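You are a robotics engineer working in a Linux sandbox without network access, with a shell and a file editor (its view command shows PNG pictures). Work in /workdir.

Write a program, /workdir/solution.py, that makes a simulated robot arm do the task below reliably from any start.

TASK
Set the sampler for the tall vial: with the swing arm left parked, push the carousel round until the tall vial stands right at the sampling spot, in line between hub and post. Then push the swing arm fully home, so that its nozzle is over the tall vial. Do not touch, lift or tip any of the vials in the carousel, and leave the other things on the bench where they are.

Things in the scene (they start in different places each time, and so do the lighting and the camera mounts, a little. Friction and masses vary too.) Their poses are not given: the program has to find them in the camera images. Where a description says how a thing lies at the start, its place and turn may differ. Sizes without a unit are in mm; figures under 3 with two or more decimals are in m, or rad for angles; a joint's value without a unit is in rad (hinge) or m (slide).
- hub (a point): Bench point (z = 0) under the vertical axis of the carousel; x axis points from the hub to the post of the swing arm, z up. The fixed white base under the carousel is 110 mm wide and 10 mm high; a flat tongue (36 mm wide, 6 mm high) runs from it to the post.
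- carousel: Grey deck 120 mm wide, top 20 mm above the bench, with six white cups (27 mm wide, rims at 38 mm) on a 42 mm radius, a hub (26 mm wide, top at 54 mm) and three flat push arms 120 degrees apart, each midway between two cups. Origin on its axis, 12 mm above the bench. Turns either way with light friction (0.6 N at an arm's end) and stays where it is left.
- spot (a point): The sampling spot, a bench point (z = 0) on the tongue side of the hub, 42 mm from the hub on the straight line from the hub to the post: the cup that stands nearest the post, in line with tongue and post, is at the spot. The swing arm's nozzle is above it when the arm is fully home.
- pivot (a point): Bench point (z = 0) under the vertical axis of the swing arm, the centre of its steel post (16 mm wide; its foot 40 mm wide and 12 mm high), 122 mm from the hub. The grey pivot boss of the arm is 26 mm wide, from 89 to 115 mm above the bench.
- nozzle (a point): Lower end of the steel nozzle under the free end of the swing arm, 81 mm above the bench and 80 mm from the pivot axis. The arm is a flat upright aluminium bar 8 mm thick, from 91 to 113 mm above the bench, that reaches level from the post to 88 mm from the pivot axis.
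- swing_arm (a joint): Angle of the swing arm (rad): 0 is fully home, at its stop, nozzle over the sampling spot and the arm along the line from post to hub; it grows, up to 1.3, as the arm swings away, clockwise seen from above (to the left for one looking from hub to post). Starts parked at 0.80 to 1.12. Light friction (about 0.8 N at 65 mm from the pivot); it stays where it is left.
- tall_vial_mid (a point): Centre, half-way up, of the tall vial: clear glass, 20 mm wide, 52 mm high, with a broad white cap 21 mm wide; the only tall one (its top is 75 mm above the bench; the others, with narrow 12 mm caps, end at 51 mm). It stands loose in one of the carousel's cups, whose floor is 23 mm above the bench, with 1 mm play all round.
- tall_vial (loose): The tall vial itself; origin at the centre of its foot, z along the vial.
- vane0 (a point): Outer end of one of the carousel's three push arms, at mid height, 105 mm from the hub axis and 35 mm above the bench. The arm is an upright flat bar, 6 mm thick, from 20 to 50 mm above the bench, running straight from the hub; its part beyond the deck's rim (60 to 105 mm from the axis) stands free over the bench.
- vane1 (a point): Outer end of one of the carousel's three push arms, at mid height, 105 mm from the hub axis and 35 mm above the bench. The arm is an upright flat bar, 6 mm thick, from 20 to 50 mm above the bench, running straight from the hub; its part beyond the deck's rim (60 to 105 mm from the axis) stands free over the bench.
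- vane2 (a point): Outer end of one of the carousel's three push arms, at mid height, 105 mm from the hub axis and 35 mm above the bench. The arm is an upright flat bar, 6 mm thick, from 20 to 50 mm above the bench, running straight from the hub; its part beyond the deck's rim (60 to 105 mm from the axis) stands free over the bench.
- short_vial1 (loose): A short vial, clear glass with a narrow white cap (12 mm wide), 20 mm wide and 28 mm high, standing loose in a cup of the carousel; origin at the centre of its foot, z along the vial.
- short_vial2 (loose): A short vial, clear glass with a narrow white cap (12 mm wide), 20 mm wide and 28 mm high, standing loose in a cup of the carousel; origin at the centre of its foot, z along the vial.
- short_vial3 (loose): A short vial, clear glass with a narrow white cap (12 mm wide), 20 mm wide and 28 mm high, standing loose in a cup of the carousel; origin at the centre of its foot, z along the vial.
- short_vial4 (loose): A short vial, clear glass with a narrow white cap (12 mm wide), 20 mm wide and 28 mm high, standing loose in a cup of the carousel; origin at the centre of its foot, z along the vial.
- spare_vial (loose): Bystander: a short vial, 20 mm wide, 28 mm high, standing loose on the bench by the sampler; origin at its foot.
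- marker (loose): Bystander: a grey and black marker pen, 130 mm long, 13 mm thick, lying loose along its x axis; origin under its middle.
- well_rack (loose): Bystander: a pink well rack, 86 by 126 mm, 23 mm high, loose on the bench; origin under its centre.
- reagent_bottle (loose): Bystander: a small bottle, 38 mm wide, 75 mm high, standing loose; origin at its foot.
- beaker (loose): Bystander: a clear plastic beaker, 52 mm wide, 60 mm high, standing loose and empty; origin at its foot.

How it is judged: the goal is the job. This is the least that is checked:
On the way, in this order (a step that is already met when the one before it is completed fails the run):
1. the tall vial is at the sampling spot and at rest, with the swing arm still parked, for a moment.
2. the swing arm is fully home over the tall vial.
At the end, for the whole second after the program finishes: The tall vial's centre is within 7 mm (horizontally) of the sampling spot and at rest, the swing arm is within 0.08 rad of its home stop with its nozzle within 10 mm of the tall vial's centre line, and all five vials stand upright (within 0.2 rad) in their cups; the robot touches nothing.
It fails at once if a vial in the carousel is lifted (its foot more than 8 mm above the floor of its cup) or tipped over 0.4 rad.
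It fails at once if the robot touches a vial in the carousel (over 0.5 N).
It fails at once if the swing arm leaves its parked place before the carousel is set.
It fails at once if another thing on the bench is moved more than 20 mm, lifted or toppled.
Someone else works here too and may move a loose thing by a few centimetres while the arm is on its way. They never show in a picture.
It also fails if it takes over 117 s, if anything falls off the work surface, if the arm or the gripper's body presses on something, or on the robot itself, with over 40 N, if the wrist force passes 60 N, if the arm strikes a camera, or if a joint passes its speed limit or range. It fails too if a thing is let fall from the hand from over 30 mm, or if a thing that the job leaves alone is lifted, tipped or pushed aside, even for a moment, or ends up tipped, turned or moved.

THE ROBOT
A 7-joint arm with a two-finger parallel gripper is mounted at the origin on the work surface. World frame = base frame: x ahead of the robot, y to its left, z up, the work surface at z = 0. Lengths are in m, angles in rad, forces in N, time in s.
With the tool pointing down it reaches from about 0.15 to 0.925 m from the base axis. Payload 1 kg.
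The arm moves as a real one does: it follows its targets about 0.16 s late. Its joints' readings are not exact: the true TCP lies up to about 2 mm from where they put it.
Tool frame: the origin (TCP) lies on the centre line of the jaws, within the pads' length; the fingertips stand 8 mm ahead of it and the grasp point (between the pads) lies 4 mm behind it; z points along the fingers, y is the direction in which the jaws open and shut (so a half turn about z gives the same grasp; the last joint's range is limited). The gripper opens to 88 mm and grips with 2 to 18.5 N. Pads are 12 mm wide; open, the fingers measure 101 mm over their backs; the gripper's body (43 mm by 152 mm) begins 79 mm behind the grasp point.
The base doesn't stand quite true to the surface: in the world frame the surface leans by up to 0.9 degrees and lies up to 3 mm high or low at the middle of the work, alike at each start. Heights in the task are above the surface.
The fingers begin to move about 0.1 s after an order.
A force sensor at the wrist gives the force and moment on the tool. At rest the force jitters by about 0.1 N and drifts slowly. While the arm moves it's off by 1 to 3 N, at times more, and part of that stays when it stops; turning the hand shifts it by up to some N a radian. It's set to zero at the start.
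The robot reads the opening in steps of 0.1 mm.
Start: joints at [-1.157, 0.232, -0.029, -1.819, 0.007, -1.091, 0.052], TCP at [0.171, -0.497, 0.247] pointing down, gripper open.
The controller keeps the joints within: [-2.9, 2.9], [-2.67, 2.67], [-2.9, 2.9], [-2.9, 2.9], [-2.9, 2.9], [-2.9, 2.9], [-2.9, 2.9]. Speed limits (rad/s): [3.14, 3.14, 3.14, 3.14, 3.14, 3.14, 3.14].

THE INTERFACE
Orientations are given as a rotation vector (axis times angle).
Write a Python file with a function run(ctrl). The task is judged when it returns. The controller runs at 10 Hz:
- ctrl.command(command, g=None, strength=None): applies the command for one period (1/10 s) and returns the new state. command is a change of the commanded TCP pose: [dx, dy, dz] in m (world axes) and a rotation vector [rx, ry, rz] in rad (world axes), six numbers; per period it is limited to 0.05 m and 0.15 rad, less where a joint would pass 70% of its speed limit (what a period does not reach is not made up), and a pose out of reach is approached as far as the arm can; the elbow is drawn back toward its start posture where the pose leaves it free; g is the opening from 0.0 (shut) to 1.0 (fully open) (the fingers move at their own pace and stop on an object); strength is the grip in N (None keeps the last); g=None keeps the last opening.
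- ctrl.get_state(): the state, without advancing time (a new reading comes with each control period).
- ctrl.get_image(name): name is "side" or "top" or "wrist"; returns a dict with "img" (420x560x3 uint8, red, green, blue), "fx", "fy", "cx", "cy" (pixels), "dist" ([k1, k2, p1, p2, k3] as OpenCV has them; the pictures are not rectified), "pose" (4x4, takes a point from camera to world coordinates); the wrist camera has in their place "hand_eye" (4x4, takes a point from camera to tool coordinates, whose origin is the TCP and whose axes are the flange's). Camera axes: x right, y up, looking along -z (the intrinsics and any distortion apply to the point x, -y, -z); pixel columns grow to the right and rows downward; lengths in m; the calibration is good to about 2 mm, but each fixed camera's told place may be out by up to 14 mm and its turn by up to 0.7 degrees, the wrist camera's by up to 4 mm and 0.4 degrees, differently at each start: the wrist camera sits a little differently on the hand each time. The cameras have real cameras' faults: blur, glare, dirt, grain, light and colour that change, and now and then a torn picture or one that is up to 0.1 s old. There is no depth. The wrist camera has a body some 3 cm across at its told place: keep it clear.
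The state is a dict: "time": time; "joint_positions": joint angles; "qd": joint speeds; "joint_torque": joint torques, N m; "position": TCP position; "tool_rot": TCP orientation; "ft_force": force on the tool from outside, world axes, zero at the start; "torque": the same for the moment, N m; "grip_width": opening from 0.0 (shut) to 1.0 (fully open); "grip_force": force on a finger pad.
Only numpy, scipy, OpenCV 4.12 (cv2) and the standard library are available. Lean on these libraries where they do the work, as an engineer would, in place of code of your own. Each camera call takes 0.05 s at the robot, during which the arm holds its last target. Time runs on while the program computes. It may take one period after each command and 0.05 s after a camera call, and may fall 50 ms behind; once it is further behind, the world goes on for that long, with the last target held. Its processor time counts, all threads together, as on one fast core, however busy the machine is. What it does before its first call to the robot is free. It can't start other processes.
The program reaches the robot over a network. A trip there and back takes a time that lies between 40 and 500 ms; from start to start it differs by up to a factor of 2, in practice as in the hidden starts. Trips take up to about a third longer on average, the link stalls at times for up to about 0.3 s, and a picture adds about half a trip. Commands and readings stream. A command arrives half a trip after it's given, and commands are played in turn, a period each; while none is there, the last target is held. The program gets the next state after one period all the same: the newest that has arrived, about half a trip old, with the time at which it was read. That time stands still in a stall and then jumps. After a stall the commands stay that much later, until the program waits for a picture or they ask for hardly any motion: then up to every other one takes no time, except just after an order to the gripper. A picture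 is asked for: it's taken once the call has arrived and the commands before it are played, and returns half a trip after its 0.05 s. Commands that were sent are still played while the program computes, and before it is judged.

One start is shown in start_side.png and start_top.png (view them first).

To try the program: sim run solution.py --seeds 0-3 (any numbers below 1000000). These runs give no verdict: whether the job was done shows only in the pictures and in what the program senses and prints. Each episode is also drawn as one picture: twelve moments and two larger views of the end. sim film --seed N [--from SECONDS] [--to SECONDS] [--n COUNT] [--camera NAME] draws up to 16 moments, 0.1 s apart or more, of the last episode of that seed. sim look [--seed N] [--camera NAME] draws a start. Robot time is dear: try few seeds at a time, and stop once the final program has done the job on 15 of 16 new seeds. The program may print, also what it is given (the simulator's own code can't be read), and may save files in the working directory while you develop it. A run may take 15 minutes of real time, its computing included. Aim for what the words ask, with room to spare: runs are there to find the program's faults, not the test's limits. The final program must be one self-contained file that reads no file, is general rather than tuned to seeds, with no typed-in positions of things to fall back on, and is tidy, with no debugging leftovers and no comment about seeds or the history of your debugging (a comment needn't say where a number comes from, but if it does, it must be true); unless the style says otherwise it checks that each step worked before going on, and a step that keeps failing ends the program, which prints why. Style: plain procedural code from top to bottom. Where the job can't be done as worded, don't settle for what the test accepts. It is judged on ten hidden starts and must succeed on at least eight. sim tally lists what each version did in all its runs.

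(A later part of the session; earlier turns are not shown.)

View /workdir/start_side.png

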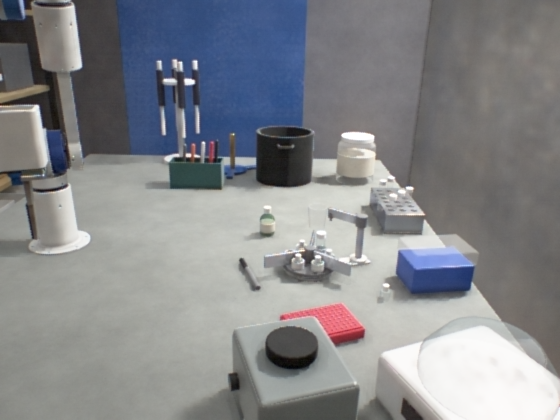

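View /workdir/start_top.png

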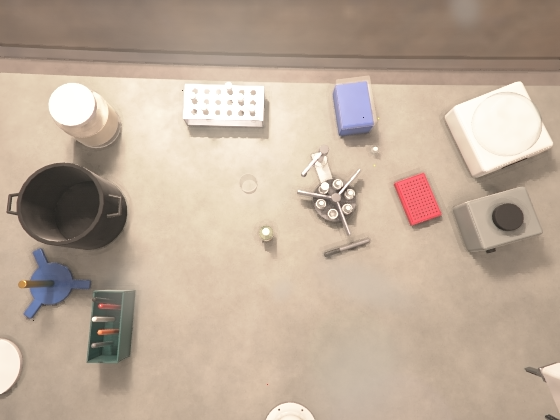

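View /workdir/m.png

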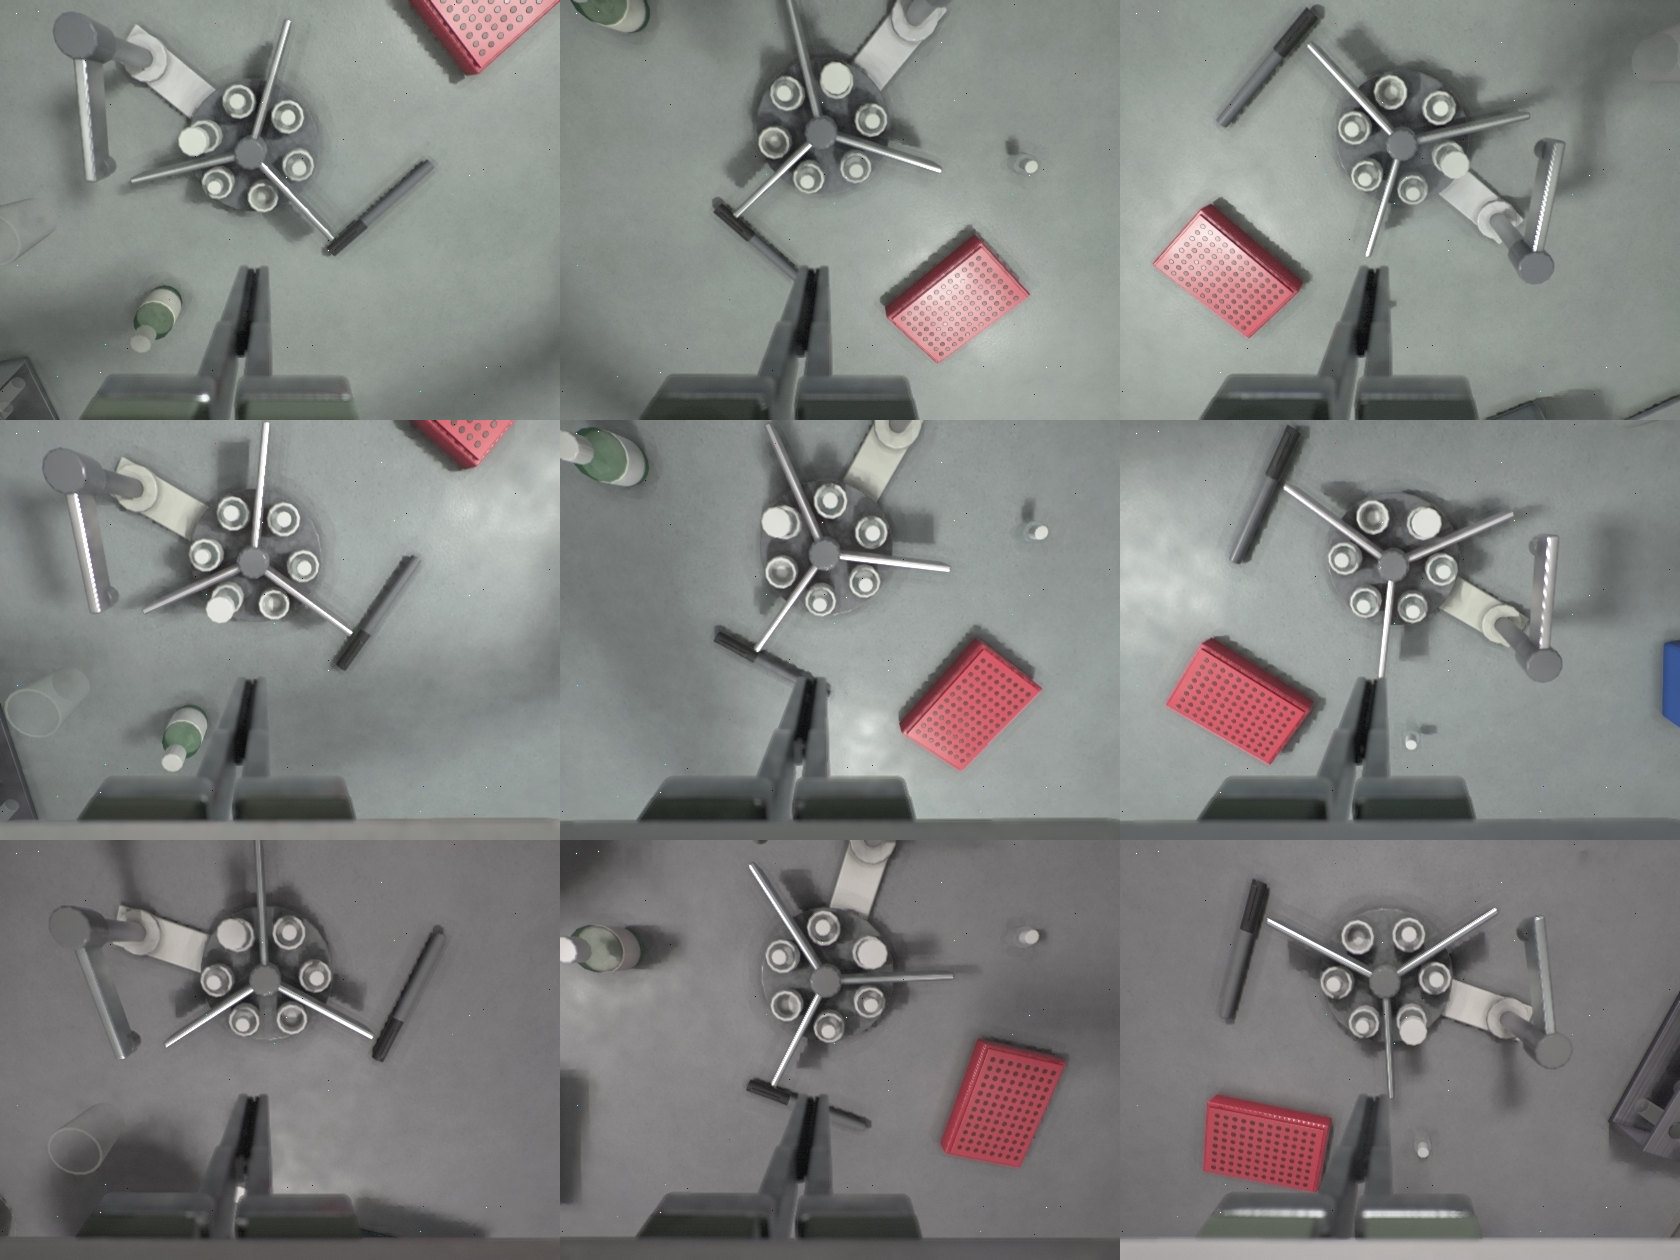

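```bash
cd /workdir; cat > solution.py <<'E'
"""Set the sampler for the tall vial.

The top camera finds the carousel roughly. An edge model of the sampler is then fitted to
wrist pictures from several sides. The shut fingers push a carousel arm round until the tall
vial is at the spot, then push the swing arm to its stop. Each push is checked by a new look.

Sampler frame: origin on the bench under the hub, x towards the post, z up. Units: m, rad, N.
"""
import cv2
import numpy as np
from scipy.ndimage import map_coordinates
from scipy.spatial.transform import Rotation

# The sampler, from the task's description.
PIVOT = np.array([0.122, 0.0])
CUP_CIRCLE = 0.042
CUP_ANGLES = np.radians(30 + 60 * np.arange(6))      # from the first push arm
VANE_ANGLES = np.radians(120 * np.arange(3))
VANE_LENGTH, VANE_HALF = 0.105, 0.003
ARM_LENGTH, ARM_HALF = 0.088, 0.004
NOZZLE_RADIUS = 0.080
TALL_CAP, SHORT_CAP = (0.0105, 0.075), (0.006, 0.051)  # radius, height of the top

# The fitted scene is one vector; these name its entries.
HUB, LEAN, HEADING, TURN, SWING = slice(0, 3), slice(3, 5), 5, 6, 7
EYE_SHIFT, EYE_TURN = slice(8, 11), slice(11, 14)     # mounting error of the wrist camera
SCENE_SPREAD = np.array([0.03, 0.03, 0.005, 0.008, 0.008, 1.0, 1.0, 1.0] + [0.002] * 3 + [0.004] * 3)
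BASE, CAROUSEL, ARM = 0, 1, 2                         # the sampler's rigid parts

# Looking.
LOOK_HEIGHT = 0.19          # TCP height for pictures and for travel, well over the post
MIN_SUPPORT = 0.35          # share of a part's visible edges that a picture must confirm

# Pushing. Heights are of the fingertips over the bench.
TIP_AHEAD = 0.008
FINGER_HALF = 0.006         # half the width of a pad: the fingers push with their narrow side
VANE_PUSH_RADIUS, VANE_PUSH_HEIGHT = 0.088, 0.035
ARM_PUSH_RADIUS, ARM_PUSH_HEIGHT = 0.065, 0.097
STAND_OFF = 0.010           # gap between fingers and bar on the way down
FREE_SECTOR = np.radians([95, 315])   # where the hand is clear of the post and the parked arm
SPOT_TOLERANCE = 0.002
HOME_TOLERANCE = 0.03
BUMP_FORCE = 8.0
STOP_FORCE = 3.0
TRIES = 4
LAST_START = 100.0          # no push is begun later than this, s


class Failure(Exception):
    """A step that cannot be completed."""


def wrap(angle):
    return (angle + np.pi) % (2 * np.pi) - np.pi


def unit(angle):
    return np.stack([np.cos(angle), np.sin(angle)], axis=-1)


# ---------------------------------------------------------------- cameras

def project(picture, pose, points):
    """Pixels of world points, for a camera at the given pose."""
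    local = (points - pose[:3, 3]) @ pose[:3, :3]
    x, y = -local[..., 0] / local[..., 2], local[..., 1] / local[..., 2]
    k1, k2, p1, p2, k3 = picture["dist"]
    r2 = np.minimum(x * x + y * y, 1.5)
    radial = 1 + r2 * (k1 + r2 * (k2 + r2 * k3))
    u = x * radial + 2 * p1 * x * y + p2 * (r2 + 2 * x * x)
    v = y * radial + 2 * p2 * x * y + p1 * (r2 + 2 * y * y)
    return np.stack([picture["fx"] * u + picture["cx"], picture["fy"] * v + picture["cy"]], axis=-1)


def transform(rotation, shift):
    matrix = np.eye(4)
    matrix[:3, :3], matrix[:3, 3] = rotation.as_matrix(), shift
    return matrix


def wrist_pose(view, scene):
    return view["tool"] @ view["hand_eye"] @ transform(Rotation.from_rotvec(scene[EYE_TURN]), scene[EYE_SHIFT])


def make_view(picture, state):
    """A wrist picture with its tool pose, grey levels, gradients and a mask without the hand."""
    view = dict(picture, tool=transform(Rotation.from_rotvec(state["tool_rot"]), state["position"]))
    grey = cv2.medianBlur(cv2.cvtColor(picture["img"], cv2.COLOR_RGB2GRAY), 3).astype(np.float32)
    view["grey"] = cv2.GaussianBlur(grey, (0, 0), 0.6)
    view["gx"] = cv2.Sobel(view["grey"], cv2.CV_32F, 1, 0) / 8
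    view["gy"] = cv2.Sobel(view["grey"], cv2.CV_32F, 0, 1) / 8
    view["floor"] = 1.0 + 2.5 * np.median(np.hypot(view["gx"], view["gy"]))
    mask = np.zeros(grey.shape, np.uint8)
    mask[4:-4, 4:-4] = 1
    fingers = [(0.010, 0.012, 0.010), (0.016, 0.022, -0.060)]
    body = [(0.024, 0.050, -0.055), (0.0, 0.076, -0.083)]
    for sections in (fingers, body):
        corners = np.array([(sx * x, sy * y, z) for x, y, z in sections for sx in (0, 1) for sy in (-1, 1)])
        outline = cv2.convexHull(project(picture, picture["hand_eye"], corners).astype(np.int32))
        cv2.fillConvexPoly(mask, outline, 0)
    view["mask"] = mask
    return view


def sample(image, pixels, order=1):
    return map_coordinates(image, [pixels[..., 1], pixels[..., 0]], order=order)


# ---------------------------------------------------------------- rough search for the carousel

def edge_directions(grey, floor=None):
    """Doubled-angle edge field: the same for light-on-dark and dark-on-light edges."""
    grey = cv2.GaussianBlur(grey.astype(np.float32), (0, 0), 0.8)
    gx, gy = cv2.Sobel(grey, cv2.CV_32F, 1, 0) / 8, cv2.Sobel(grey, cv2.CV_32F, 0, 1) / 8
    power = gx * gx + gy * gy
    if floor is None:
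        floor = 1.5 + 2 * np.sqrt(np.median(power))
    return (np.dstack([gx * gx - gy * gy, 2 * gx * gy]) / (power + floor ** 2)[..., None]).astype(np.float32)


def carousel_template(turn, cell, half):
    """Edge field of the carousel seen from straight above."""
    fine = 4
    canvas = np.full((fine * (2 * half + 1),) * 2, 100, np.uint8)
    scale = fine / cell

    def at(radius, angle):
        return tuple(int(round(c)) for c in (len(canvas) - 1) / 2 + scale * radius * unit(angle))

    cv2.circle(canvas, at(0, 0), int(scale * 0.060), 40, -1)
    for angle in turn + CUP_ANGLES:
        cv2.circle(canvas, at(CUP_CIRCLE, angle), int(scale * 0.0135), 200, -1)
    for angle in turn + VANE_ANGLES:
        cv2.line(canvas, at(0.013, angle), at(VANE_LENGTH - VANE_HALF, angle), 200, int(scale * 2 * VANE_HALF))
    return edge_directions(cv2.resize(canvas, None, fx=1 / fine, fy=1 / fine, interpolation=cv2.INTER_AREA), 12)


def find_carousel(picture, pose, low, high):
    """Best match in a rectangle of the bench: hub (x, y), world angle of a push arm, score."""
    cell, half = 0.002, 56
    xs, ys = (np.arange(a - half * cell, b + half * cell, cell) for a, b in zip(low, high))
    x, y = np.meshgrid(xs, ys)
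    pixels = project(picture, pose, np.dstack([x, y, np.full_like(x, 0.042)])).astype(np.float32)
    grey = cv2.cvtColor(picture["img"], cv2.COLOR_RGB2GRAY)
    field = edge_directions(cv2.remap(grey, pixels, None, cv2.INTER_CUBIC, borderMode=cv2.BORDER_REPLICATE))
    matches = []
    for turn in np.radians(np.arange(0, 120, 4)):
        template = carousel_template(turn, cell, half)
        _, score, _, (col, row) = cv2.minMaxLoc(cv2.matchTemplate(field, template, cv2.TM_CCORR))
        matches.append((np.array([xs[col + half], ys[row + half]]), turn, score / np.sum(template ** 2)))
    return max(matches, key=lambda match: match[2])


# ---------------------------------------------------------------- edge model of the sampler

def ring(centre, radius, height, part, sign):
    """Edge rows: point, outward normal, part, and sign (1 if the inside is the lighter, else 0)."""
    normal = unit(np.linspace(0, 2 * np.pi, int(2 * np.pi * radius / 0.003), endpoint=False))
    return np.array([[*(centre + radius * n), height, *n, 0, part, sign] for n in normal])


def bar_edges(angle, start, end, half, height, part, sign, tip=True):
    """Edge rows round the top of a bar that points away from its part's axis."""
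    along, across = unit(angle), unit(angle + np.pi / 2)
    rows = [[*(r * along + side * half * across), height, *(side * across), 0, part, sign]
            for r in np.arange(start, end, 0.003) for side in (-1, 1)]
    if tip:
        rows += [[*(end * along + s * half * across), height, *along, 0, part, sign] for s in (-0.4, 0, 0.4)]
    return np.array(rows)


def cap_edges(cup, cap):
    return ring(CUP_CIRCLE * unit(CUP_ANGLES[cup]), *cap, CAROUSEL, 1)


def sampler_edges(tall):
    """All edge rows, each in its part's frame; tall is the tall vial's cup, or None if unknown."""
    origin = np.zeros(2)
    rows = [bar_edges(0.0, 0.060, 0.110, 0.018, 0.006, BASE, 1, tip=False),
            ring(PIVOT, 0.020, 0.012, BASE, 0),
            ring(PIVOT, 0.013, 0.115, BASE, 0),
            bar_edges(0.0, 0.016, ARM_LENGTH, ARM_HALF, 0.113, ARM, 0),
            ring(origin, 0.013, 0.054, CAROUSEL, 0)]
    rows += [bar_edges(angle, 0.016, VANE_LENGTH, VANE_HALF, 0.050, CAROUSEL, 0) for angle in VANE_ANGLES]
    rows += [ring(CUP_CIRCLE * unit(angle), 0.0135, 0.038, CAROUSEL, 1) for angle in CUP_ANGLES]
    if tall is not None:
        rows.append(cap_edges(tall, TALL_CAP))
    return np.vstack(rows)


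def sampler_pose(scene):
    lean = Rotation.from_rotvec([*scene[LEAN], 0])
    return transform(lean * Rotation.from_euler("z", scene[HEADING]), scene[HUB])


def part_poses(scene):
    """Poses of base, carousel and swing arm in the world."""
    base = sampler_pose(scene)
    return np.array([base,
                     base @ transform(Rotation.from_euler("z", scene[TURN]), np.zeros(3)),
                     base @ transform(Rotation.from_euler("z", np.pi - scene[SWING]), [*PIVOT, 0])])


def world_points(scene, points, parts):
    poses = part_poses(scene)[parts.astype(int)]
    return np.einsum("nij,nj->ni", poses[:, :3, :3], points) + poses[:, :3, 3]


def edge_pixels(view, scene, edges, outward=0.0):
    points = world_points(scene, edges[:, :3] + outward * edges[:, 3:6], edges[:, 6])
    return project(view, wrist_pose(view, scene), points)


def edge_normals(view, scene, edges):
    """Pixels of the edge points, and the edges' outward normals in the picture."""
    pixels = edge_pixels(view, scene, edges)
    ahead = edges.copy()
    ahead[:, :2] += 0.001 * edges[:, [4, 3]] * [-1, 1]
    normals = (edge_pixels(view, scene, ahead) - pixels)[:, ::-1] * [1, -1]
    normals *= np.sign(np.sum(normals * (edge_pixels(view, scene, edges, 0.001) - pixels), axis=1))[:, None]
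    return pixels, normals / np.linalg.norm(normals, axis=1, keepdims=True)


def visible(view, scene, edges, tall):
    """Which edge points are in the picture, and hidden neither by the hand nor by the sampler."""
    solids = [(BASE, (0, 0), (0, 0), 0.060, 0.012, 0.020),      # part, axis from, to, radius, z from, to
              (BASE, PIVOT, PIVOT, 0.008, 0.012, 0.089),
              (BASE, PIVOT, PIVOT, 0.013, 0.089, 0.115),
              (ARM, (0, 0), (ARM_LENGTH, 0), ARM_HALF, 0.091, 0.113),
              (CAROUSEL, (0, 0), (0, 0), 0.013, 0.020, 0.054)]
    solids += [(CAROUSEL, (0, 0), VANE_LENGTH * unit(angle), VANE_HALF, 0.020, 0.050) for angle in VANE_ANGLES]
    if tall is not None:
        centre = CUP_CIRCLE * unit(CUP_ANGLES[tall])
        solids.append((CAROUSEL, centre, centre, TALL_CAP[0], 0.040, TALL_CAP[1]))
    camera = wrist_pose(view, scene)
    points = world_points(scene, edges[:, :3], edges[:, 6])
    seen = sample(view["mask"], project(view, camera, points), order=0) > 0
    poses = part_poses(scene)
    for part, start, end, radius, bottom, top in solids:
        rotation, shift = poses[part][:3, :3], poses[part][:3, 3]
        local, eye = (points - shift) @ rotation, (camera[:3, 3] - shift) @ rotation
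        heights = np.linspace(bottom, top, 8)[:, None]
        crossing = local[:, :2] + ((heights - local[:, 2]) / (eye[2] - local[:, 2]))[..., None] * (eye - local)[:, :2]
        axis = np.subtract(end, start)
        along = np.clip((crossing - start) @ axis / max(axis @ axis, 1e-12), 0, 1)
        inside = np.linalg.norm(crossing - start - along[..., None] * axis, axis=-1) < radius + 0.001
        seen &= ~np.any(inside & (heights > local[:, 2] + 0.001), axis=0)
    return seen


def edge_strength(view, pixels, normals, signs, reach):
    """Offsets along each normal, and the picture's gradient there that agrees with the edge."""
    offsets = np.arange(-reach, reach + 0.1, 0.5)
    spots = pixels[:, None] + offsets[:, None] * normals[:, None]
    gx, gy = sample(view["gx"], spots), sample(view["gy"], spots)
    inward = -(gx * normals[:, :1] + gy * normals[:, 1:])
    agreeing = np.where(signs[:, None] > 0, np.maximum(inward, 0), np.abs(inward))
    return offsets, agreeing * (inward ** 2 / (gx * gx + gy * gy + 1e-6)) ** 2


def support(views, scene, edges, tall=None, reach=1.0):
    """How far the pictures confirm these edges, from 0 to 1."""
    votes = []
    for view in views:
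        shown = edges[visible(view, scene, edges, tall)]
        if len(shown):
            strength = edge_strength(view, *edge_normals(view, scene, shown), shown[:, 7], reach)[1].max(axis=1)
            votes.extend(strength ** 2 / (strength ** 2 + view["floor"] ** 2))
    return np.sum(votes) / max(len(votes), 0.3 * len(edges) * len(views))


def scan(views, scene, entry, values, edges):
    """The scene with one entry set to the value that the pictures support best."""
    trials = np.tile(scene, (len(values), 1))
    trials[:, entry] = values
    scores = []
    for trial in trials:
        strengths = [edge_strength(view, *edge_normals(view, trial, edges), edges[:, 7], 1.5)[1].max(axis=1)
                     / view["floor"] for view in views]
        scores.append(np.sum(np.square(strengths) / (np.square(strengths) + 4)))
    return trials[np.argmax(scores)]


def refine(views, scene, edges, tall, prior, spread, reaches=(5, 4, 3, 2.5, 2, 2, 2)):
    """Pull the model's edges onto the pictures' edges by reweighted Gauss-Newton steps."""
    scene = scene.copy()
    shown = [edges[visible(view, scene, edges, tall)] for view in views]
    for reach in reaches:
        rows, misses = [np.diag(1 / spread)], [(prior - scene) / spread]
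        for view, own in zip(views, shown):
            pixels, normals = edge_normals(view, scene, own)
            offsets, strength = edge_strength(view, pixels, normals, own[:, 7], reach + 0.5)
            before, middle, after = strength[:, :-2], strength[:, 1:-1], strength[:, 2:]
            peaks = (middle > before) & (middle >= after)
            places = offsets[1:-1] + 0.25 * (after - before) / np.maximum(2 * middle - before - after, 1e-6)
            merit = peaks * middle / (middle + 2 * view["floor"]) / (1 + (places / (0.6 * reach)) ** 2)
            best = np.arange(len(own)), merit.argmax(axis=1)
            weight = 0.7 * merit[best]
            slopes = [np.sum((edge_pixels(view, scene + step, own) - pixels) * normals, axis=1) / 1e-5
                      for step in 1e-5 * np.eye(len(scene))]
            rows.append(np.transpose(slopes) * weight[:, None])
            misses.append(places[best] * weight)
        scene += np.linalg.lstsq(np.vstack(rows), np.concatenate(misses), rcond=None)[0]
    return scene


def find_tall_cup(views, scene):
    """The cup with a broad white cap high over it, or None if no cup stands out."""
    scores = []
    for cup in range(6):
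        edges = cap_edges(cup, TALL_CAP)
        discs = []
        for view in views:
            if visible(view, scene, edges, None).mean() > 0.5:
                inside = [sample(view["grey"], edge_pixels(view, scene, edges, -depth)) for depth in (0.003, 0.005, 0.008)]
                discs.append(np.percentile(inside, 15) / np.percentile(view["grey"], 99.5))
        scores.append(support(views, scene, edges, reach=1.5) * np.mean(discs) if discs else 0.0)
    print("tall",np.round(scores,2)) #DBG
    second, first = np.argsort(scores)[-2:]
    return int(first) if scores[first] > 1.25 * scores[second] else None


def confirmed(views, scene, tall):
    """Whether the pictures bear out every part of the fitted scene."""
    edges = sampler_edges(tall)
    parts = [edges[edges[:, 6] == part] for part in (BASE, CAROUSEL, ARM)] + [cap_edges(tall, TALL_CAP)]
    print("support",[round(support(views, scene, part, tall, 1.5),2) for part in parts],[round(support([view], scene, parts[CAROUSEL], tall),2) for view in views]) #DBG
    return (all(support(views, scene, part, tall, 1.5) > MIN_SUPPORT for part in parts)
            and all(support([view], scene, parts[CAROUSEL], tall) > MIN_SUPPORT for view in views))


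def fit_scene(views, rough_hub):
    """Fit the whole scene to a first set of views: (scene, tall cup), or None if it is doubtful."""
    scene = np.zeros(len(SCENE_SPREAD))
    matches = [find_carousel(view, wrist_pose(view, scene), rough_hub - 0.04, rough_hub + 0.04) for view in views]
    scene[:2] = np.median([match[0] for match in matches], axis=0)
    scene[TURN] = np.angle(sum(score * np.exp(3j * turn) for _, turn, score in matches)) / 3
    prior = scene.copy()
    edges = sampler_edges(None)
    scene = refine(views, scene, edges[edges[:, 6] == CAROUSEL], None, prior, SCENE_SPREAD, (7, 6, 5, 4, 3, 2.5, 2))
    scene = scan(views, scene, HEADING, np.radians(np.arange(-180, 180, 1.5)), edges[edges[:, 6] == BASE]) + 0
    scene[TURN] -= scene[HEADING]
    scene = scan(views, scene, SWING, np.arange(0, 1.3, 0.02), edges[edges[:, 6] == ARM])
    tall = find_tall_cup(views, scene)
    if tall is None:
        return None
    prior[HEADING:SWING + 1] = scene[HEADING:SWING + 1]
    scene = refine(views, scene, sampler_edges(tall), tall, prior, SCENE_SPREAD)
    return (scene, tall) if confirmed(views, scene, tall) else None
E
cat > off.py <<'E'
import sys,glob,pickle,time,numpy as np,cv2
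import solution as S
np.set_printoptions(precision=2,suppress=True,linewidth=160)
def draw(v,sc,tall,k=2):
    im=cv2.resize(v["img"][...,::-1],None,fx=k,fy=k,interpolation=cv2.INTER_CUBIC)
    im[cv2.resize(v["mask"],None,fx=k,fy=k)==0]//=2
    e=S.sampler_edges(tall); e=e[S.visible(v,sc,e,tall)]
    for p in S.edge_pixels(v,sc,e): cv2.circle(im,tuple(np.round((p+.5)*k-.5).astype(int)),1,(0,0,255),-1)
    return im
if __name__=="__main__":
  rows=[]
  for f in sorted(glob.glob("data/v_*")):
    D=pickle.load(open(f,"rb")); t=time.process_time()
    V=[S.make_view(*w) for w in D["w"]]
    sc,tall=S.fit_scene(V,np.array(D["coarse"][:2]))
    print(f,round(time.process_time()-t,2),sc[:3]*1e3,np.degrees(sc[3:8]),sc[8:11]*1e3,np.degrees(sc[11:]),tall)
    rows.append(np.hstack([draw(v,sc,tall)[:640,60:1000] for v in (V[0],V[2])]))
  cv2.imwrite("m.png",np.vstack(rows))
E
python3 off.py
```

View /workdir/m.png

```text
tall [0.27 0.19 0.25 0.32 0.35 0.94]
support [np.float64(0.94), np.float64(0.97), np.float64(0.94), np.float64(0.98)] [np.float64(0.95), np.float64(0.97), np.float64(0.96)]
data/v_476_-97.pkl 4.83 [489.56 -97.77  -1.59] [ -0.14   0.33 -51.39  52.5   54.53] [-1.09  3.39  1.3 ] [0.2  0.22 0.05] 5
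tall [0.98 0.18 0.33 0.36 0.32 0.25]
support [np.float64(0.94), np.float64(0.98), np.float64(0.9), np.float64(0.99)] [np.float64(0.97), np.float64(0.97), np.float64(0.98)]
data/v_506_-25.pkl 5.33 [514.13 -28.51  -3.38] [ -0.25   0.15 -33.02  53.39  57.65] [-0.23  0.03  0.57] [ 0.14 -0.07 -0.02] 0
tall [0.31 0.14 0.27 0.24 0.95 0.26]
support [np.float64(0.92), np.float64(0.98), np.float64(0.72), np.float64(0.99)] [np.float64(0.97), np.float64(0.97), np.float64(0.98)]
data/v_532_166.pkl 4.31 [532.12 164.49  -2.73] [ 0.02  0.26 -1.06 50.81 59.8 ] [-1.31 -1.3   0.06] [-0.08  0.   -0.01] 4
```

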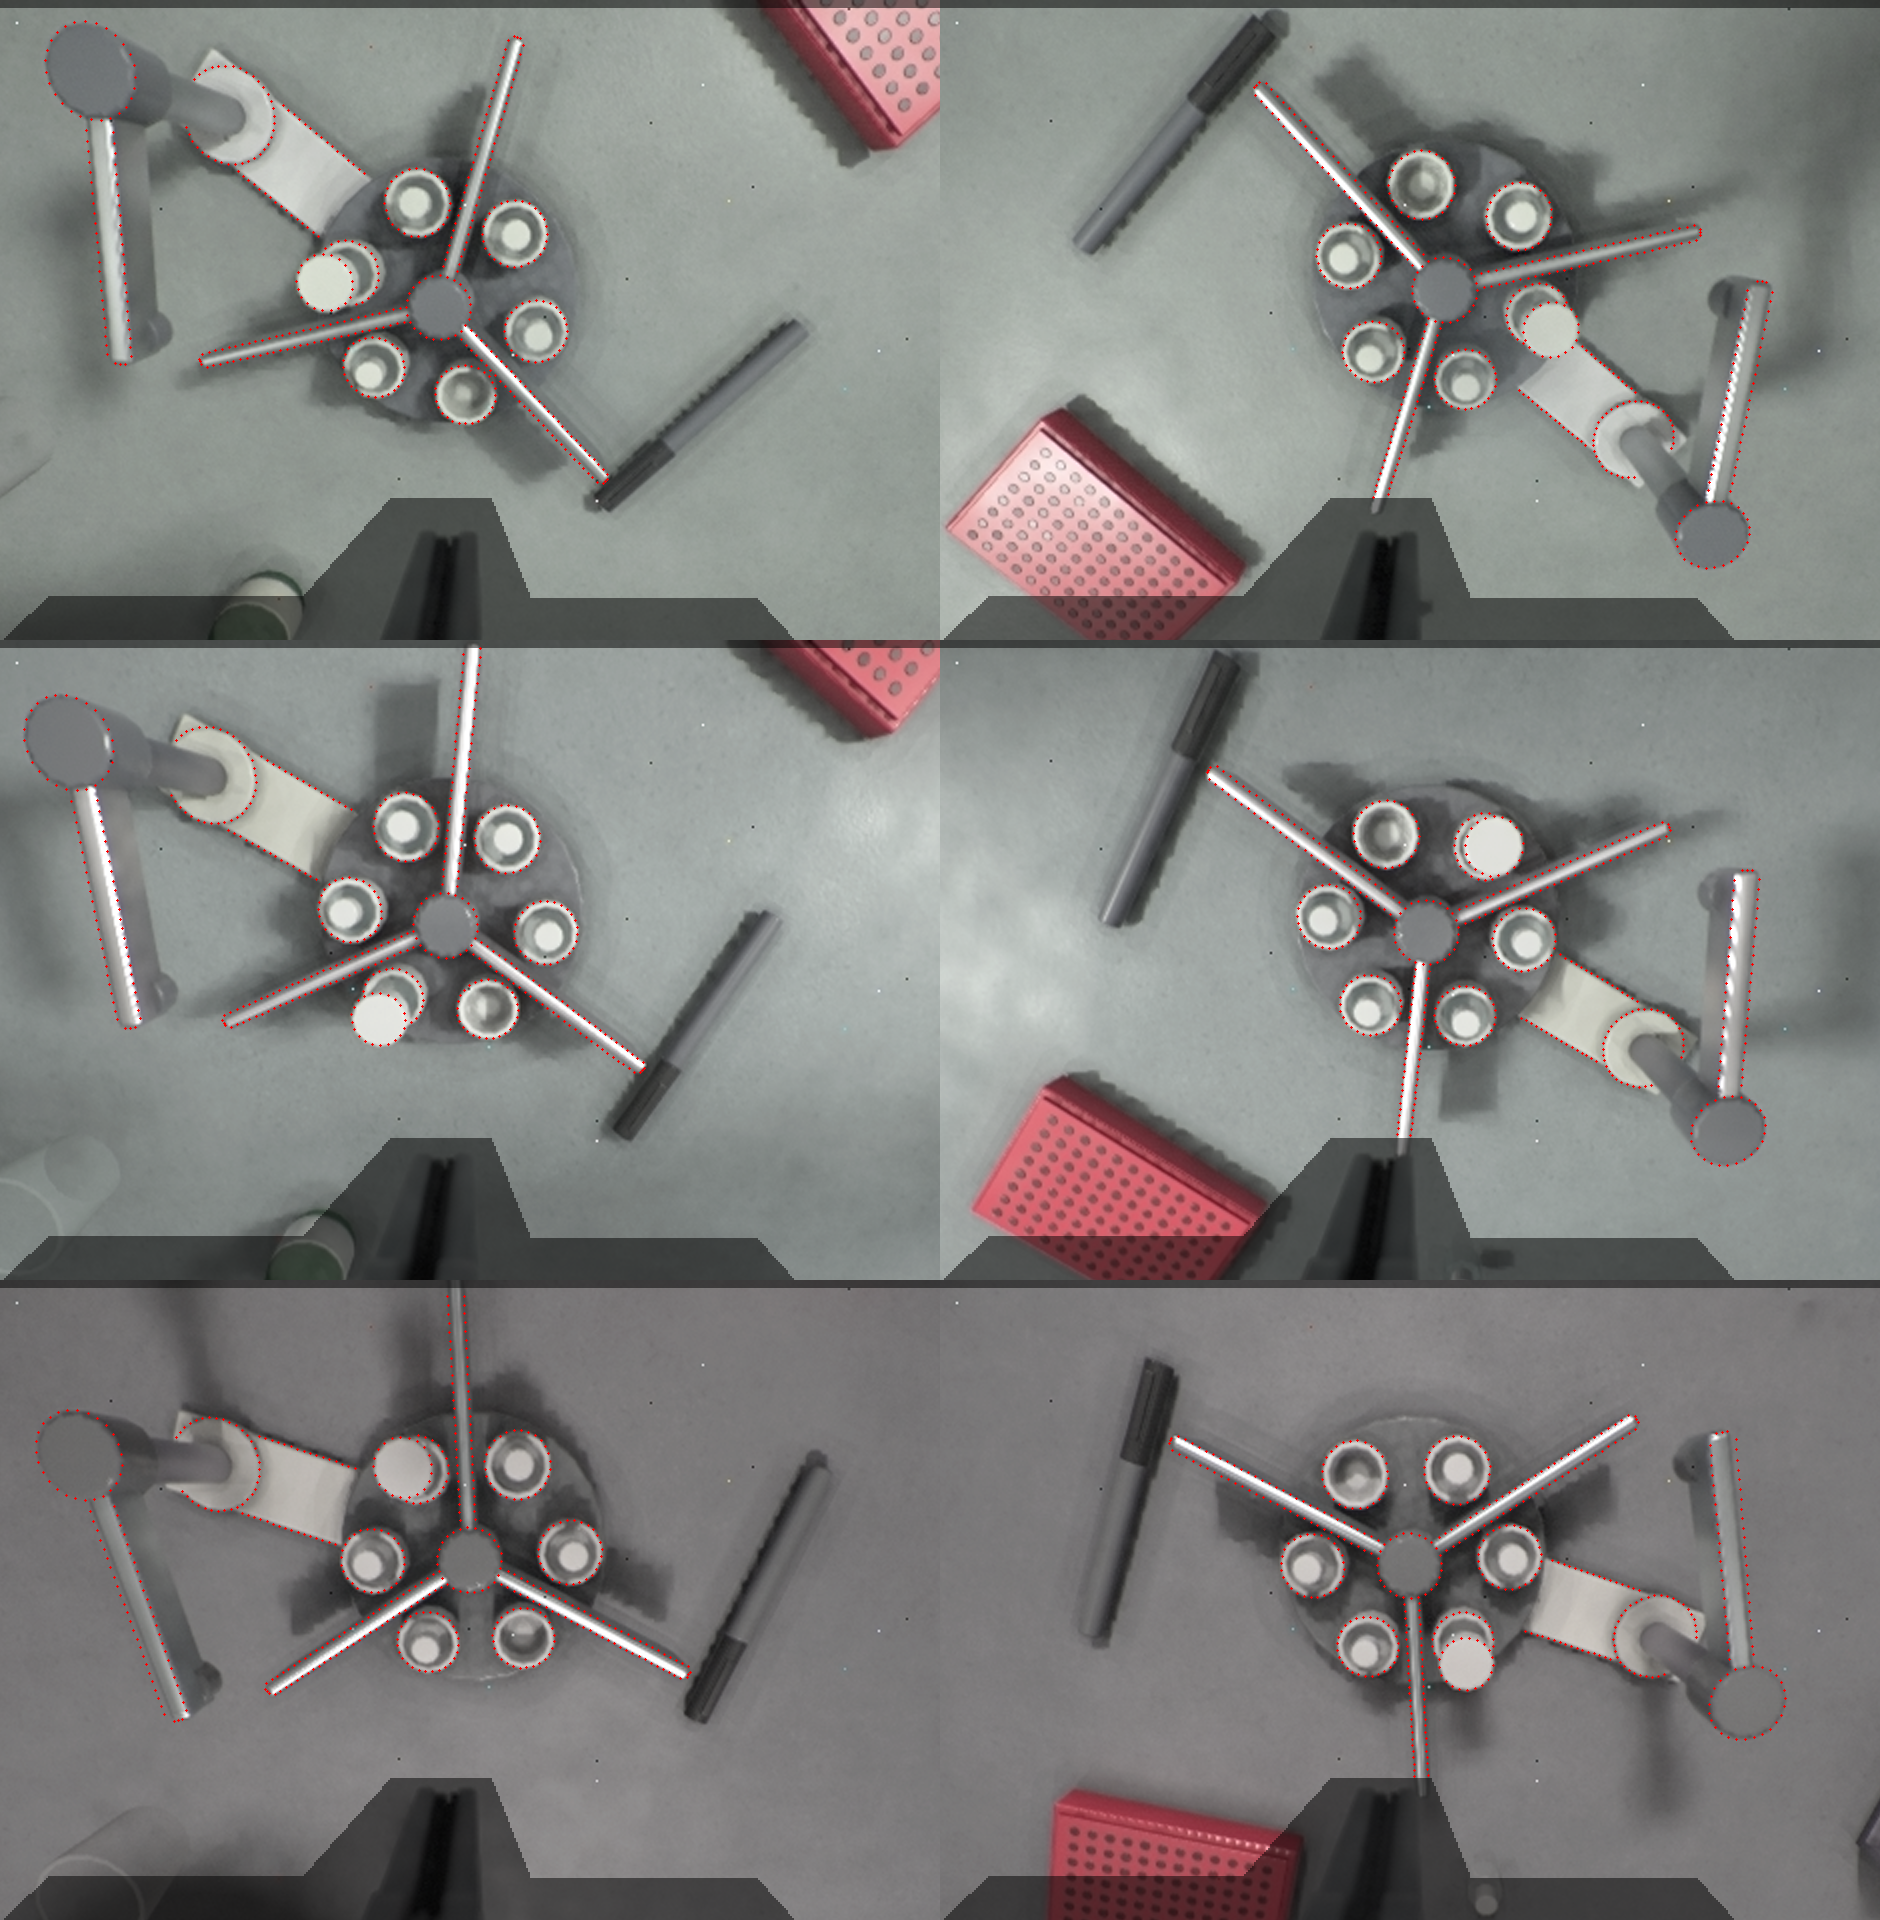

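```bash
cd /workdir; python3 - <<'E'
s=open("solution.py").read()
s=s.replace("""            bar_edges(0.0, 0.016, ARM_LENGTH, ARM_HALF, 0.113, ARM, 0),
""","""            bar_edges(0.0, 0.016, ARM_LENGTH, ARM_HALF, 0.113, ARM, 0),
            bar_edges(0.0, 0.016, 0.070, ARM_HALF, 0.091, ARM, 0, tip=False),
""")
s=s.replace('''class Failure(Exception):
    """A step that cannot be completed."""


''','')
s=s.replace("TALL_CAP, SHORT_CAP = (0.0105, 0.075), (0.006, 0.051)  # radius, height of the top","CAP_RADIUS, CAP_TOP = 0.0105, 0.075                  # of the tall vial")
s=s.replace("def cap_edges(cup, cap):","def cap_edges(cup):").replace("*cap, CAROUSEL","CAP_RADIUS, CAP_TOP, CAROUSEL").replace(", TALL_CAP)",")").replace("TALL_CAP[0], 0.040, TALL_CAP[1]","CAP_RADIUS, 0.040, CAP_TOP")
a=s.index("# Looking."); b=s.index("def wrap")
s=s[:a]+'''# Looking.
LOOK_HEIGHT = 0.19          # TCP height for pictures and for travel, well over the post
LOOKS = [(-np.pi / 2, 0.045), (0.0, 0.015), (np.pi / 2, 0.045)]   # hand's turn, TCP's distance behind the hub
MIN_MATCH = 0.4             # least score of the rough search
MIN_SUPPORT = 0.4           # share of a part's visible edges that the pictures must confirm

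# Pushing. Heights are of the fingertips over the bench.
PERIOD = 0.1
TIP_AHEAD = 0.008
FINGER_HALF = 0.006         # half the width of a pad: the fingers push with their narrow side
VANE_PUSH = dict(axis=np.zeros(2), radius=0.088, height=0.036, half=VANE_HALF)
ARM_PUSH = dict(axis=PIVOT, radius=0.060, height=0.098, half=ARM_HALF)
STAND_OFF = 0.010           # gap between fingers and bar on the way down and up
PUSH_SPEED = 0.030
FREE_SECTOR = np.radians([90, 310])   # push arms here leave the hand clear of post and parked arm
STOP_MARGIN = 0.004         # the stop is felt for from this far before its place to this far beyond
CREEP_SPEED = 0.002
STOP_FORCE, BUMP_FORCE = 2.5, 9.0

# Checks.
SPOT_TOLERANCE = 0.002
HOME_TOLERANCE = 0.03
TRIES = 4
LAST_START = 92.0           # no push is begun later than this, s


'''+s[b:]
a=s.index("def confirmed")
s=s[:a]+'''def confirmed(views, scene, tall):
    """Whether the pictures bear out every part of the fitted scene."""
    edges = sampler_edges(tall)
    parts = [edges[edges[:, 6] == part] for part in (BASE, CAROUSEL, ARM)]
    print("support",np.round([support(views, scene, part, tall) for part in parts],2),np.round([support([view], scene, parts[CAROUSEL], tall) for view in views],2), np.round(scene[:3]*1e3,1),np.round(np.degrees(scene[3:8]),2),np.round(scene[8:11]*1e3,1),tall) #DBG
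    return (all(support(views, scene, part, tall) > MIN_SUPPORT for part in parts)
            and all(support([view], scene, parts[CAROUSEL], tall) > MIN_SUPPORT for view in views))


def scan_swing(views, scene):
    edges = sampler_edges(None)
    return scan(views, scene, SWING, np.arange(-0.06, 1.36, 0.015), edges[edges[:, 6] == ARM])


def fit_scene(views, rough_hub):
    """Fit the whole scene to a first set of views: (scene, tall cup), or None if it is doubtful."""
    scene = np.zeros(len(SCENE_SPREAD))
    matches = [find_carousel(view, wrist_pose(view, scene), rough_hub - 0.05, rough_hub + 0.05) for view in views]
    scene[:2] = np.median([match[0] for match in matches], axis=0)
    scene[TURN] = np.angle(sum(score * np.exp(3j * turn) for _, turn, score in matches)) / 3
    prior = scene.copy()
    edges = sampler_edges(None)
    scene = refine(views, scene, edges[edges[:, 6] == CAROUSEL], None, prior, SCENE_SPREAD, (7, 6, 5, 4, 3, 2.5, 2))
    scene = scan(views, scene, HEADING, np.radians(np.arange(-180, 180)), edges[edges[:, 6] == BASE])
    scene[TURN] -= scene[HEADING]
    scene = scan_swing(views, scene)
    tall = find_tall_cup(views, scene)
    if tall is None:
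        return None
    prior[HEADING:SWING + 1] = scene[HEADING:SWING + 1]
    scene = refine(views, scene, sampler_edges(tall), tall, prior, SCENE_SPREAD)
    return (scene, tall) if confirmed(views, scene, tall) else None


def refit_joints(view, scene, tall):
    """The scene with carousel and swing arm measured anew in one view, or None if it is doubtful."""
    edges = sampler_edges(tall)
    turns = scene[TURN] + np.radians(np.arange(-60, 60))
    scene = scan([view], scene, TURN, turns, edges[edges[:, 6] == CAROUSEL])
    scene = scan([view], scene, TURN, scene[TURN] + VANE_ANGLES, cap_edges(tall))
    scene = scan_swing([view], scene)
    scene = refine([view], scene, edges, tall, scene, REFIT_SPREAD)
    return scene if confirmed([view], scene, tall) else None


def tall_angle(scene, tall):
    """Angle of the tall vial's cup from the spot, about the hub."""
    return wrap(scene[TURN] + CUP_ANGLES[tall])


# ---------------------------------------------------------------- moving the hand

def pointing_down(yaw):
    return Rotation.from_euler("xz", [np.pi, yaw])


def take_over(hand):
    """Take the measured pose of the resting, untouched hand as its commanded pose."""
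    hand["position"] = np.array(hand["state"]["position"])
    hand["rotation"] = Rotation.from_rotvec(hand["state"]["tool_rot"])
    x_axis = hand["rotation"].apply([1, 0, 0])
    hand["yaw"] += wrap(np.arctan2(x_axis[1], x_axis[0]) - hand["yaw"])


def step_to(hand, position, yaw):
    """One control period, with the fingers shut."""
    rotation = pointing_down(yaw)
    change = np.concatenate([position - hand["position"], (rotation * hand["rotation"].inv()).as_rotvec()])
    hand.update(state=hand["ctrl"].command(change, g=0.0), position=position, rotation=rotation, yaw=yaw)
    LOG.append((hand["state"],position,yaw)) #DBG


def settle(hand):
    """Hold until fresh readings show the hand at rest on its target; return the force at rest."""
    forces = []
    for _ in range(25):
        last_time = hand["state"]["time"]
        step_to(hand, hand["position"], hand["yaw"])
        state = hand["state"]
        if np.abs(state["qd"]).max() > 0.02 or np.linalg.norm(state["position"] - hand["position"]) > 0.002:
            forces = []
        elif state["time"] > last_time:
            forces.append(state["ft_force"])
        if len(forces) == 3:
            return np.mean(forces, axis=0)
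    return np.array(hand["state"]["ft_force"])


def follow(hand, path, seconds, rest_force=None):
    """Follow path(0..1) -> (position, yaw) with a soft start and end. False if it bumps into something."""
    steps = max(int(np.ceil(seconds / PERIOD)), 3)
    for share in 0.5 - 0.5 * np.cos(np.pi * np.arange(1, steps + 1) / steps):
        step_to(hand, *path(share))
        if rest_force is not None and np.linalg.norm(hand["state"]["ft_force"] - rest_force) > BUMP_FORCE:
            return False
    return True


def move(hand, position, yaw, speed=0.2, rest_force=None):
    """Move in a straight line. False if it bumps into something."""
    start, start_yaw = hand["position"], hand["yaw"]
    seconds = max(np.linalg.norm(position - start) / speed, abs(yaw - start_yaw) / 0.85)
    return follow(hand, lambda share: (start + share * (position - start), start_yaw + share * (yaw - start_yaw)),
                  seconds, rest_force)


def travel(hand, position, yaw):
    """Move through free space and check the arrival; return the force at rest."""
    for _ in range(TRIES):
        move(hand, position, yaw)
        rest_force = settle(hand)
        take_over(hand)
        if np.linalg.norm(hand["position"] - position) < 0.002 and abs(hand["yaw"] - yaw) < 0.02:
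            return rest_force
    raise RuntimeError(f"the hand does not reach {np.round(position, 3)}")


def bearing(point):
    return np.arctan2(point[1], point[0])


# ---------------------------------------------------------------- looking

def take_view(hand, hub, look):
    turn, behind = look
    yaw = bearing(hub) + turn
    travel(hand, np.append(hub - behind * unit(yaw), LOOK_HEIGHT), yaw)
    picture = hand["ctrl"].get_image("wrist")
    hand["state"] = hand["ctrl"].get_state()
    PICS.append((picture,hand["state"])) #DBG
    return make_view(picture, hand["state"])


def nearest_first(hand, hub):
    return sorted(LOOKS, key=lambda look: abs(bearing(hub) + look[0] - hand["yaw"]))


def locate_roughly(hand):
    """The hub's place according to the top camera."""
    for _ in range(TRIES):
        picture = hand["ctrl"].get_image("top")
        hub, _, score = find_carousel(picture, picture["pose"], (0.25, -0.45), (0.85, 0.45))
        print("rough",hub,score) #DBG
        if score > MIN_MATCH:
            return hub
    raise RuntimeError("the top camera does not show the carousel")


def survey(hand, hub):
    """Measure the sampler from three sides: (scene, tall cup)."""
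    for attempt in range(TRIES - 1):
        aim = hub + 0.012 * attempt * unit(2.0 * attempt)      # a new angle on glare and dirt
        fit = fit_scene([take_view(hand, aim, look) for look in nearest_first(hand, aim)], hub)
        if fit is not None:
            return fit
    raise RuntimeError("the wrist pictures do not show the sampler and its tall vial clearly")


def look_again(hand, scene, tall):
    """Measure the carousel and the swing arm after a push."""
    for look in nearest_first(hand, scene[:2]):
        fit = refit_joints(take_view(hand, scene[:2], look), scene, tall)
        if fit is not None:
            return fit
    raise RuntimeError("the wrist pictures do not show the sampler clearly after a push")


# ---------------------------------------------------------------- pushing

def feel_for_stop(hand, direction):
    """Creep on until the bar's stop pushes back, or the place where it should be is well passed."""
    rest_force = settle(hand)
    for _ in range(int(2 * STOP_MARGIN / (CREEP_SPEED * PERIOD))):
        step_to(hand, hand["position"] + CREEP_SPEED * PERIOD * direction, hand["yaw"])
        if (rest_force - hand["state"]["ft_force"]) @ direction > STOP_FORCE:
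            print("stop felt",_,hand["state"]["time"]) #DBG
            return


def push_bar(hand, scene, bar, start, end, to_stop=False):
    """Come down beside a bar, push it round from one angle (sampler frame) to another, and rise."""
    if hand["state"]["time"] > LAST_START:
        raise RuntimeError("there is no time left for another push")
    frame = sampler_pose(scene)
    sense = np.sign(end - start)
    # Of the two ways to hold the hand across the bar, take the one with the wrist nearer mid-range.
    middle = scene[HEADING] + (start + end) / 2 + np.pi / 2
    yaw_offset = bearing(scene) + wrap(2 * (middle - bearing(scene))) / 2 - (start + end) / 2

    def beside(angle, gap, height=bar["height"] + TIP_AHEAD):
        behind = sense * (bar["half"] + FINGER_HALF + gap) * unit(angle + np.pi / 2)
        place = bar["axis"] + bar["radius"] * unit(angle) - behind
        return (frame @ [*place, height, 1])[:3], angle + yaw_offset

    def forward():
        return np.append(sense * unit(scene[HEADING] + hand["yaw"] - yaw_offset + np.pi / 2), 0)

    gap = STOP_MARGIN if to_stop else 0.0
    seconds = 0.5 + abs(end - start) * bar["radius"] / PUSH_SPEED
    rest_force = travel(hand, *beside(start, STAND_OFF, LOOK_HEIGHT))
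    clear = (move(hand, *beside(start, STAND_OFF, bar["height"] + 0.040), 0.1, rest_force)
             and move(hand, *beside(start, STAND_OFF), PUSH_SPEED, rest_force))
    if clear:
        clear = (move(hand, *beside(start, gap), PUSH_SPEED / 2, rest_force)
                 and follow(hand, lambda share: beside(start + share * (end - start), gap), seconds, rest_force))
        if clear and to_stop:
            feel_for_stop(hand, forward())
        elif clear:
            settle(hand)
        move(hand, hand["state"]["position"] - STAND_OFF * forward(), hand["yaw"], PUSH_SPEED)
    if not clear:
        print("The hand met an unexpected force and draws back.")
    move(hand, np.append(hand["position"][:2], LOOK_HEIGHT), hand["yaw"], 0.12)
    settle(hand)


def plan_stroke(scene, turn):
    """Start and end angle of the push arm that does most of a turn, and best, within the free sector."""
    low, high = FREE_SECTOR
    strokes = [(start, np.clip(start + turn, low, high))
               for start in (scene[TURN] + VANE_ANGLES) % (2 * np.pi) if low <= start <= high]

    def cost(stroke):
        start, end = stroke
        return 100 * abs(start + turn - end) - min(min(stroke) - low, high - max(stroke))

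    return min(strokes, key=cost)


def set_carousel(hand, scene, tall):
    """Push the carousel until a look shows the tall vial at the spot; return the new scene."""
    pushes = 0
    while abs(tall_angle(scene, tall)) * CUP_CIRCLE > SPOT_TOLERANCE:
        if pushes == TRIES:
            raise RuntimeError(f"the tall vial stays {tall_angle(scene, tall):.2f} rad from the spot")
        start, end = plan_stroke(scene, -tall_angle(scene, tall))
        print("stroke",np.degrees([start,end]),hand["state"]["time"]) #DBG
        push_bar(hand, scene, VANE_PUSH, start, end)
        scene = look_again(hand, scene, tall)
        print("left",np.degrees(tall_angle(scene,tall)),hand["state"]["time"]) #DBG
        pushes += 1
    return scene


def swing_home(hand, scene, tall):
    """Push the swing arm until a look shows it at its stop; return the new scene."""
    for _ in range(TRIES):
        push_bar(hand, scene, ARM_PUSH, np.pi - scene[SWING], np.pi, to_stop=True)
        scene = look_again(hand, scene, tall)
        if scene[SWING] < HOME_TOLERANCE:
            return scene
    raise RuntimeError(f"the swing arm stays {scene[SWING]:.2f} rad from its stop")


LOG, PICS = [], [] #DBG
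def run(ctrl):
    hand = dict(ctrl=ctrl, state=ctrl.get_state(), yaw=0.0)
    take_over(hand)
    try:
        scene, tall = survey(hand, locate_roughly(hand))
        scene = set_carousel(hand, scene, tall)
        scene = swing_home(hand, scene, tall)
        miss = abs(tall_angle(scene, tall)) * CUP_CIRCLE
        if miss > 2 * SPOT_TOLERANCE:
            raise RuntimeError(f"the tall vial has shifted to {1000 * miss:.1f} mm from the spot")
        print(f"Done: tall vial's cup {1000 * miss:.1f} mm from the spot, swing arm at {scene[SWING]:.3f} rad.")
    except RuntimeError as reason:
        print(f"Stopped: {reason}.")
    import pickle; pickle.dump(dict(log=LOG,pics=PICS),open("data/r_%d_%d.pkl"%tuple(1e3*PICS[0][1]["position"][:2]),"wb")); print("r_%d_%d"%tuple(1e3*PICS[0][1]["position"][:2])) #DBG
'''
s=s.replace("NOZZLE_RADIUS = 0.080\n","")
s=s.replace("BASE, CAROUSEL, ARM = 0","REFIT_SPREAD = np.array([0.0005] * 3 + [0.001] * 3 + [1.0, 1.0] + [0.0005] * 3 + [0.001] * 3)\nBASE, CAROUSEL, ARM = 0")
open("dev.py","w").write(s)
E
rm solution.py; sed -i 's/import solution/import dev/' off.py; python3 off.py; sim run dev.py --seeds 4-5
```

```text
tall [0.27 0.19 0.25 0.32 0.35 0.94]
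support [0.93 0.96 0.86] [0.95 0.97 0.96] [489.6 -97.8  -1.6] [ -0.18   0.29 -51.39  52.49  54.62] [-1.1  3.4  1.3] 5
data/v_476_-97.pkl 6.01 [489.58 -97.8   -1.57] [ -0.18   0.29 -51.39  52.49  54.62] [-1.08  3.37  1.29] [0.2  0.22 0.05] 5
tall [0.98 0.18 0.33 0.36 0.32 0.25]
support [0.93 0.97 0.8 ] [0.97 0.97 0.98] [514.2 -28.5  -3.4] [ -0.28   0.12 -33.02  53.38  57.69] [-0.3  0.   0.6] 0
data/v_506_-25.pkl 4.84 [514.15 -28.52  -3.37] [ -0.28   0.12 -33.02  53.38  57.69] [-0.26  0.04  0.57] [ 0.14 -0.07 -0.03] 0
tall [0.31 0.14 0.27 0.24 0.95 0.26]
support [0.91 0.97 0.65] [0.97 0.97 0.98] [532.2 164.5  -2.6] [-0.01  0.22 -1.04 50.79 59.81] [-1.3 -1.3  0. ] 4
data/v_532_166.pkl 4.5 [532.16 164.47  -2.63] [-0.01  0.22 -1.04 50.79 59.81] [-1.32 -1.31  0.04] [-0.07  0.   -0.01] 4
seed 4: ran (61.11 s, 2.14 s of it while the program computed)
  peaks (forces smoothed over 0.04 s; joint_speed as a share of its limit): {'wrist_N': 6.82, 'joint_speed': 0.42}
  printed:
    rough [ 0.506 -0.026] 0.81616026
    tall [0.98 0.14 0.29 0.34 0.25 0.27]
    support [0.92 0.97 0.83] [0.97 0.97 0.98] [514.1 -28.5  -3.2] [ -0.37   0.15 -33.02  53.59  57.71] [-0.1 -0.1  0.5] 0
    stroke [293.58705074 210.        ] 17.0167
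    support [0.91 0.95 0.82] [0.95] [514.2 -28.4  -3.3] [-3.7000e-01  1.5000e-01 -3.3020e+01  3.2927e+02  5.7570e+01] [-0.1 -0.   0.6] 0
    left -0.7346101946086908 38.0083
    stop felt 36 53.6083
    support [0.93 0.94 0.83] [0.94] [514.2 -28.5  -3.3] [-3.8000e-01  1.5000e-01 -3.3020e+01  4.4904e+02  1.2900e+00] [-0.1 -0.   0.6] 0
    Stopped: the tall vial has shifted to 87.3 mm from the spot.
    r_508_18
seed 5: ran (54.5 s, 2.86 s of it while the program computed)
  peaks (forces smoothed over 0.04 s; joint_speed as a share of its limit): {'wrist_N': 4.53, 'joint_speed': 0.42}
  printed:
    rough [0.532 0.164] 0.7701931
    tall [0.32 0.13 0.24 0.23 0.95 0.26]
    support [0.89 0.97 0.72] [0.97 0.97 0.98] [532.1 164.6  -2.7] [-1.000e-02  3.600e-01 -9.700e-01  5.078e+01  5.980e+01] [-1.3 -1.5 -0. ] 4
    stroke [170.77595288 210.        ] 17.6167
    support [0.9  0.96 0.7 ] [0.96] [532.1 164.7  -2.6] [-2.000e-02  3.600e-01 -9.800e-01  8.967e+01  5.963e+01] [-1.4 -1.6 -0.1] 4
    left -0.32864630332672107 33.7583
    stop felt 30 48.4917
    support [0.87 0.95 0.85] [0.95] [532.2 164.6  -2.7] [-2.000e-02  3.600e-01 -1.010e+00  8.969e+01 -6.100e-01] [-1.5 -1.5 -0. ] 4
    Done: tall vial's cup 0.2 mm from the spot, swing arm at -0.011 rad.
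    r_518_206
seed 4 drawn, picture: /workdir/pics/film_6_4.png
seed 5 drawn, picture: /workdir/pics/film_6_5.png
2 run
```

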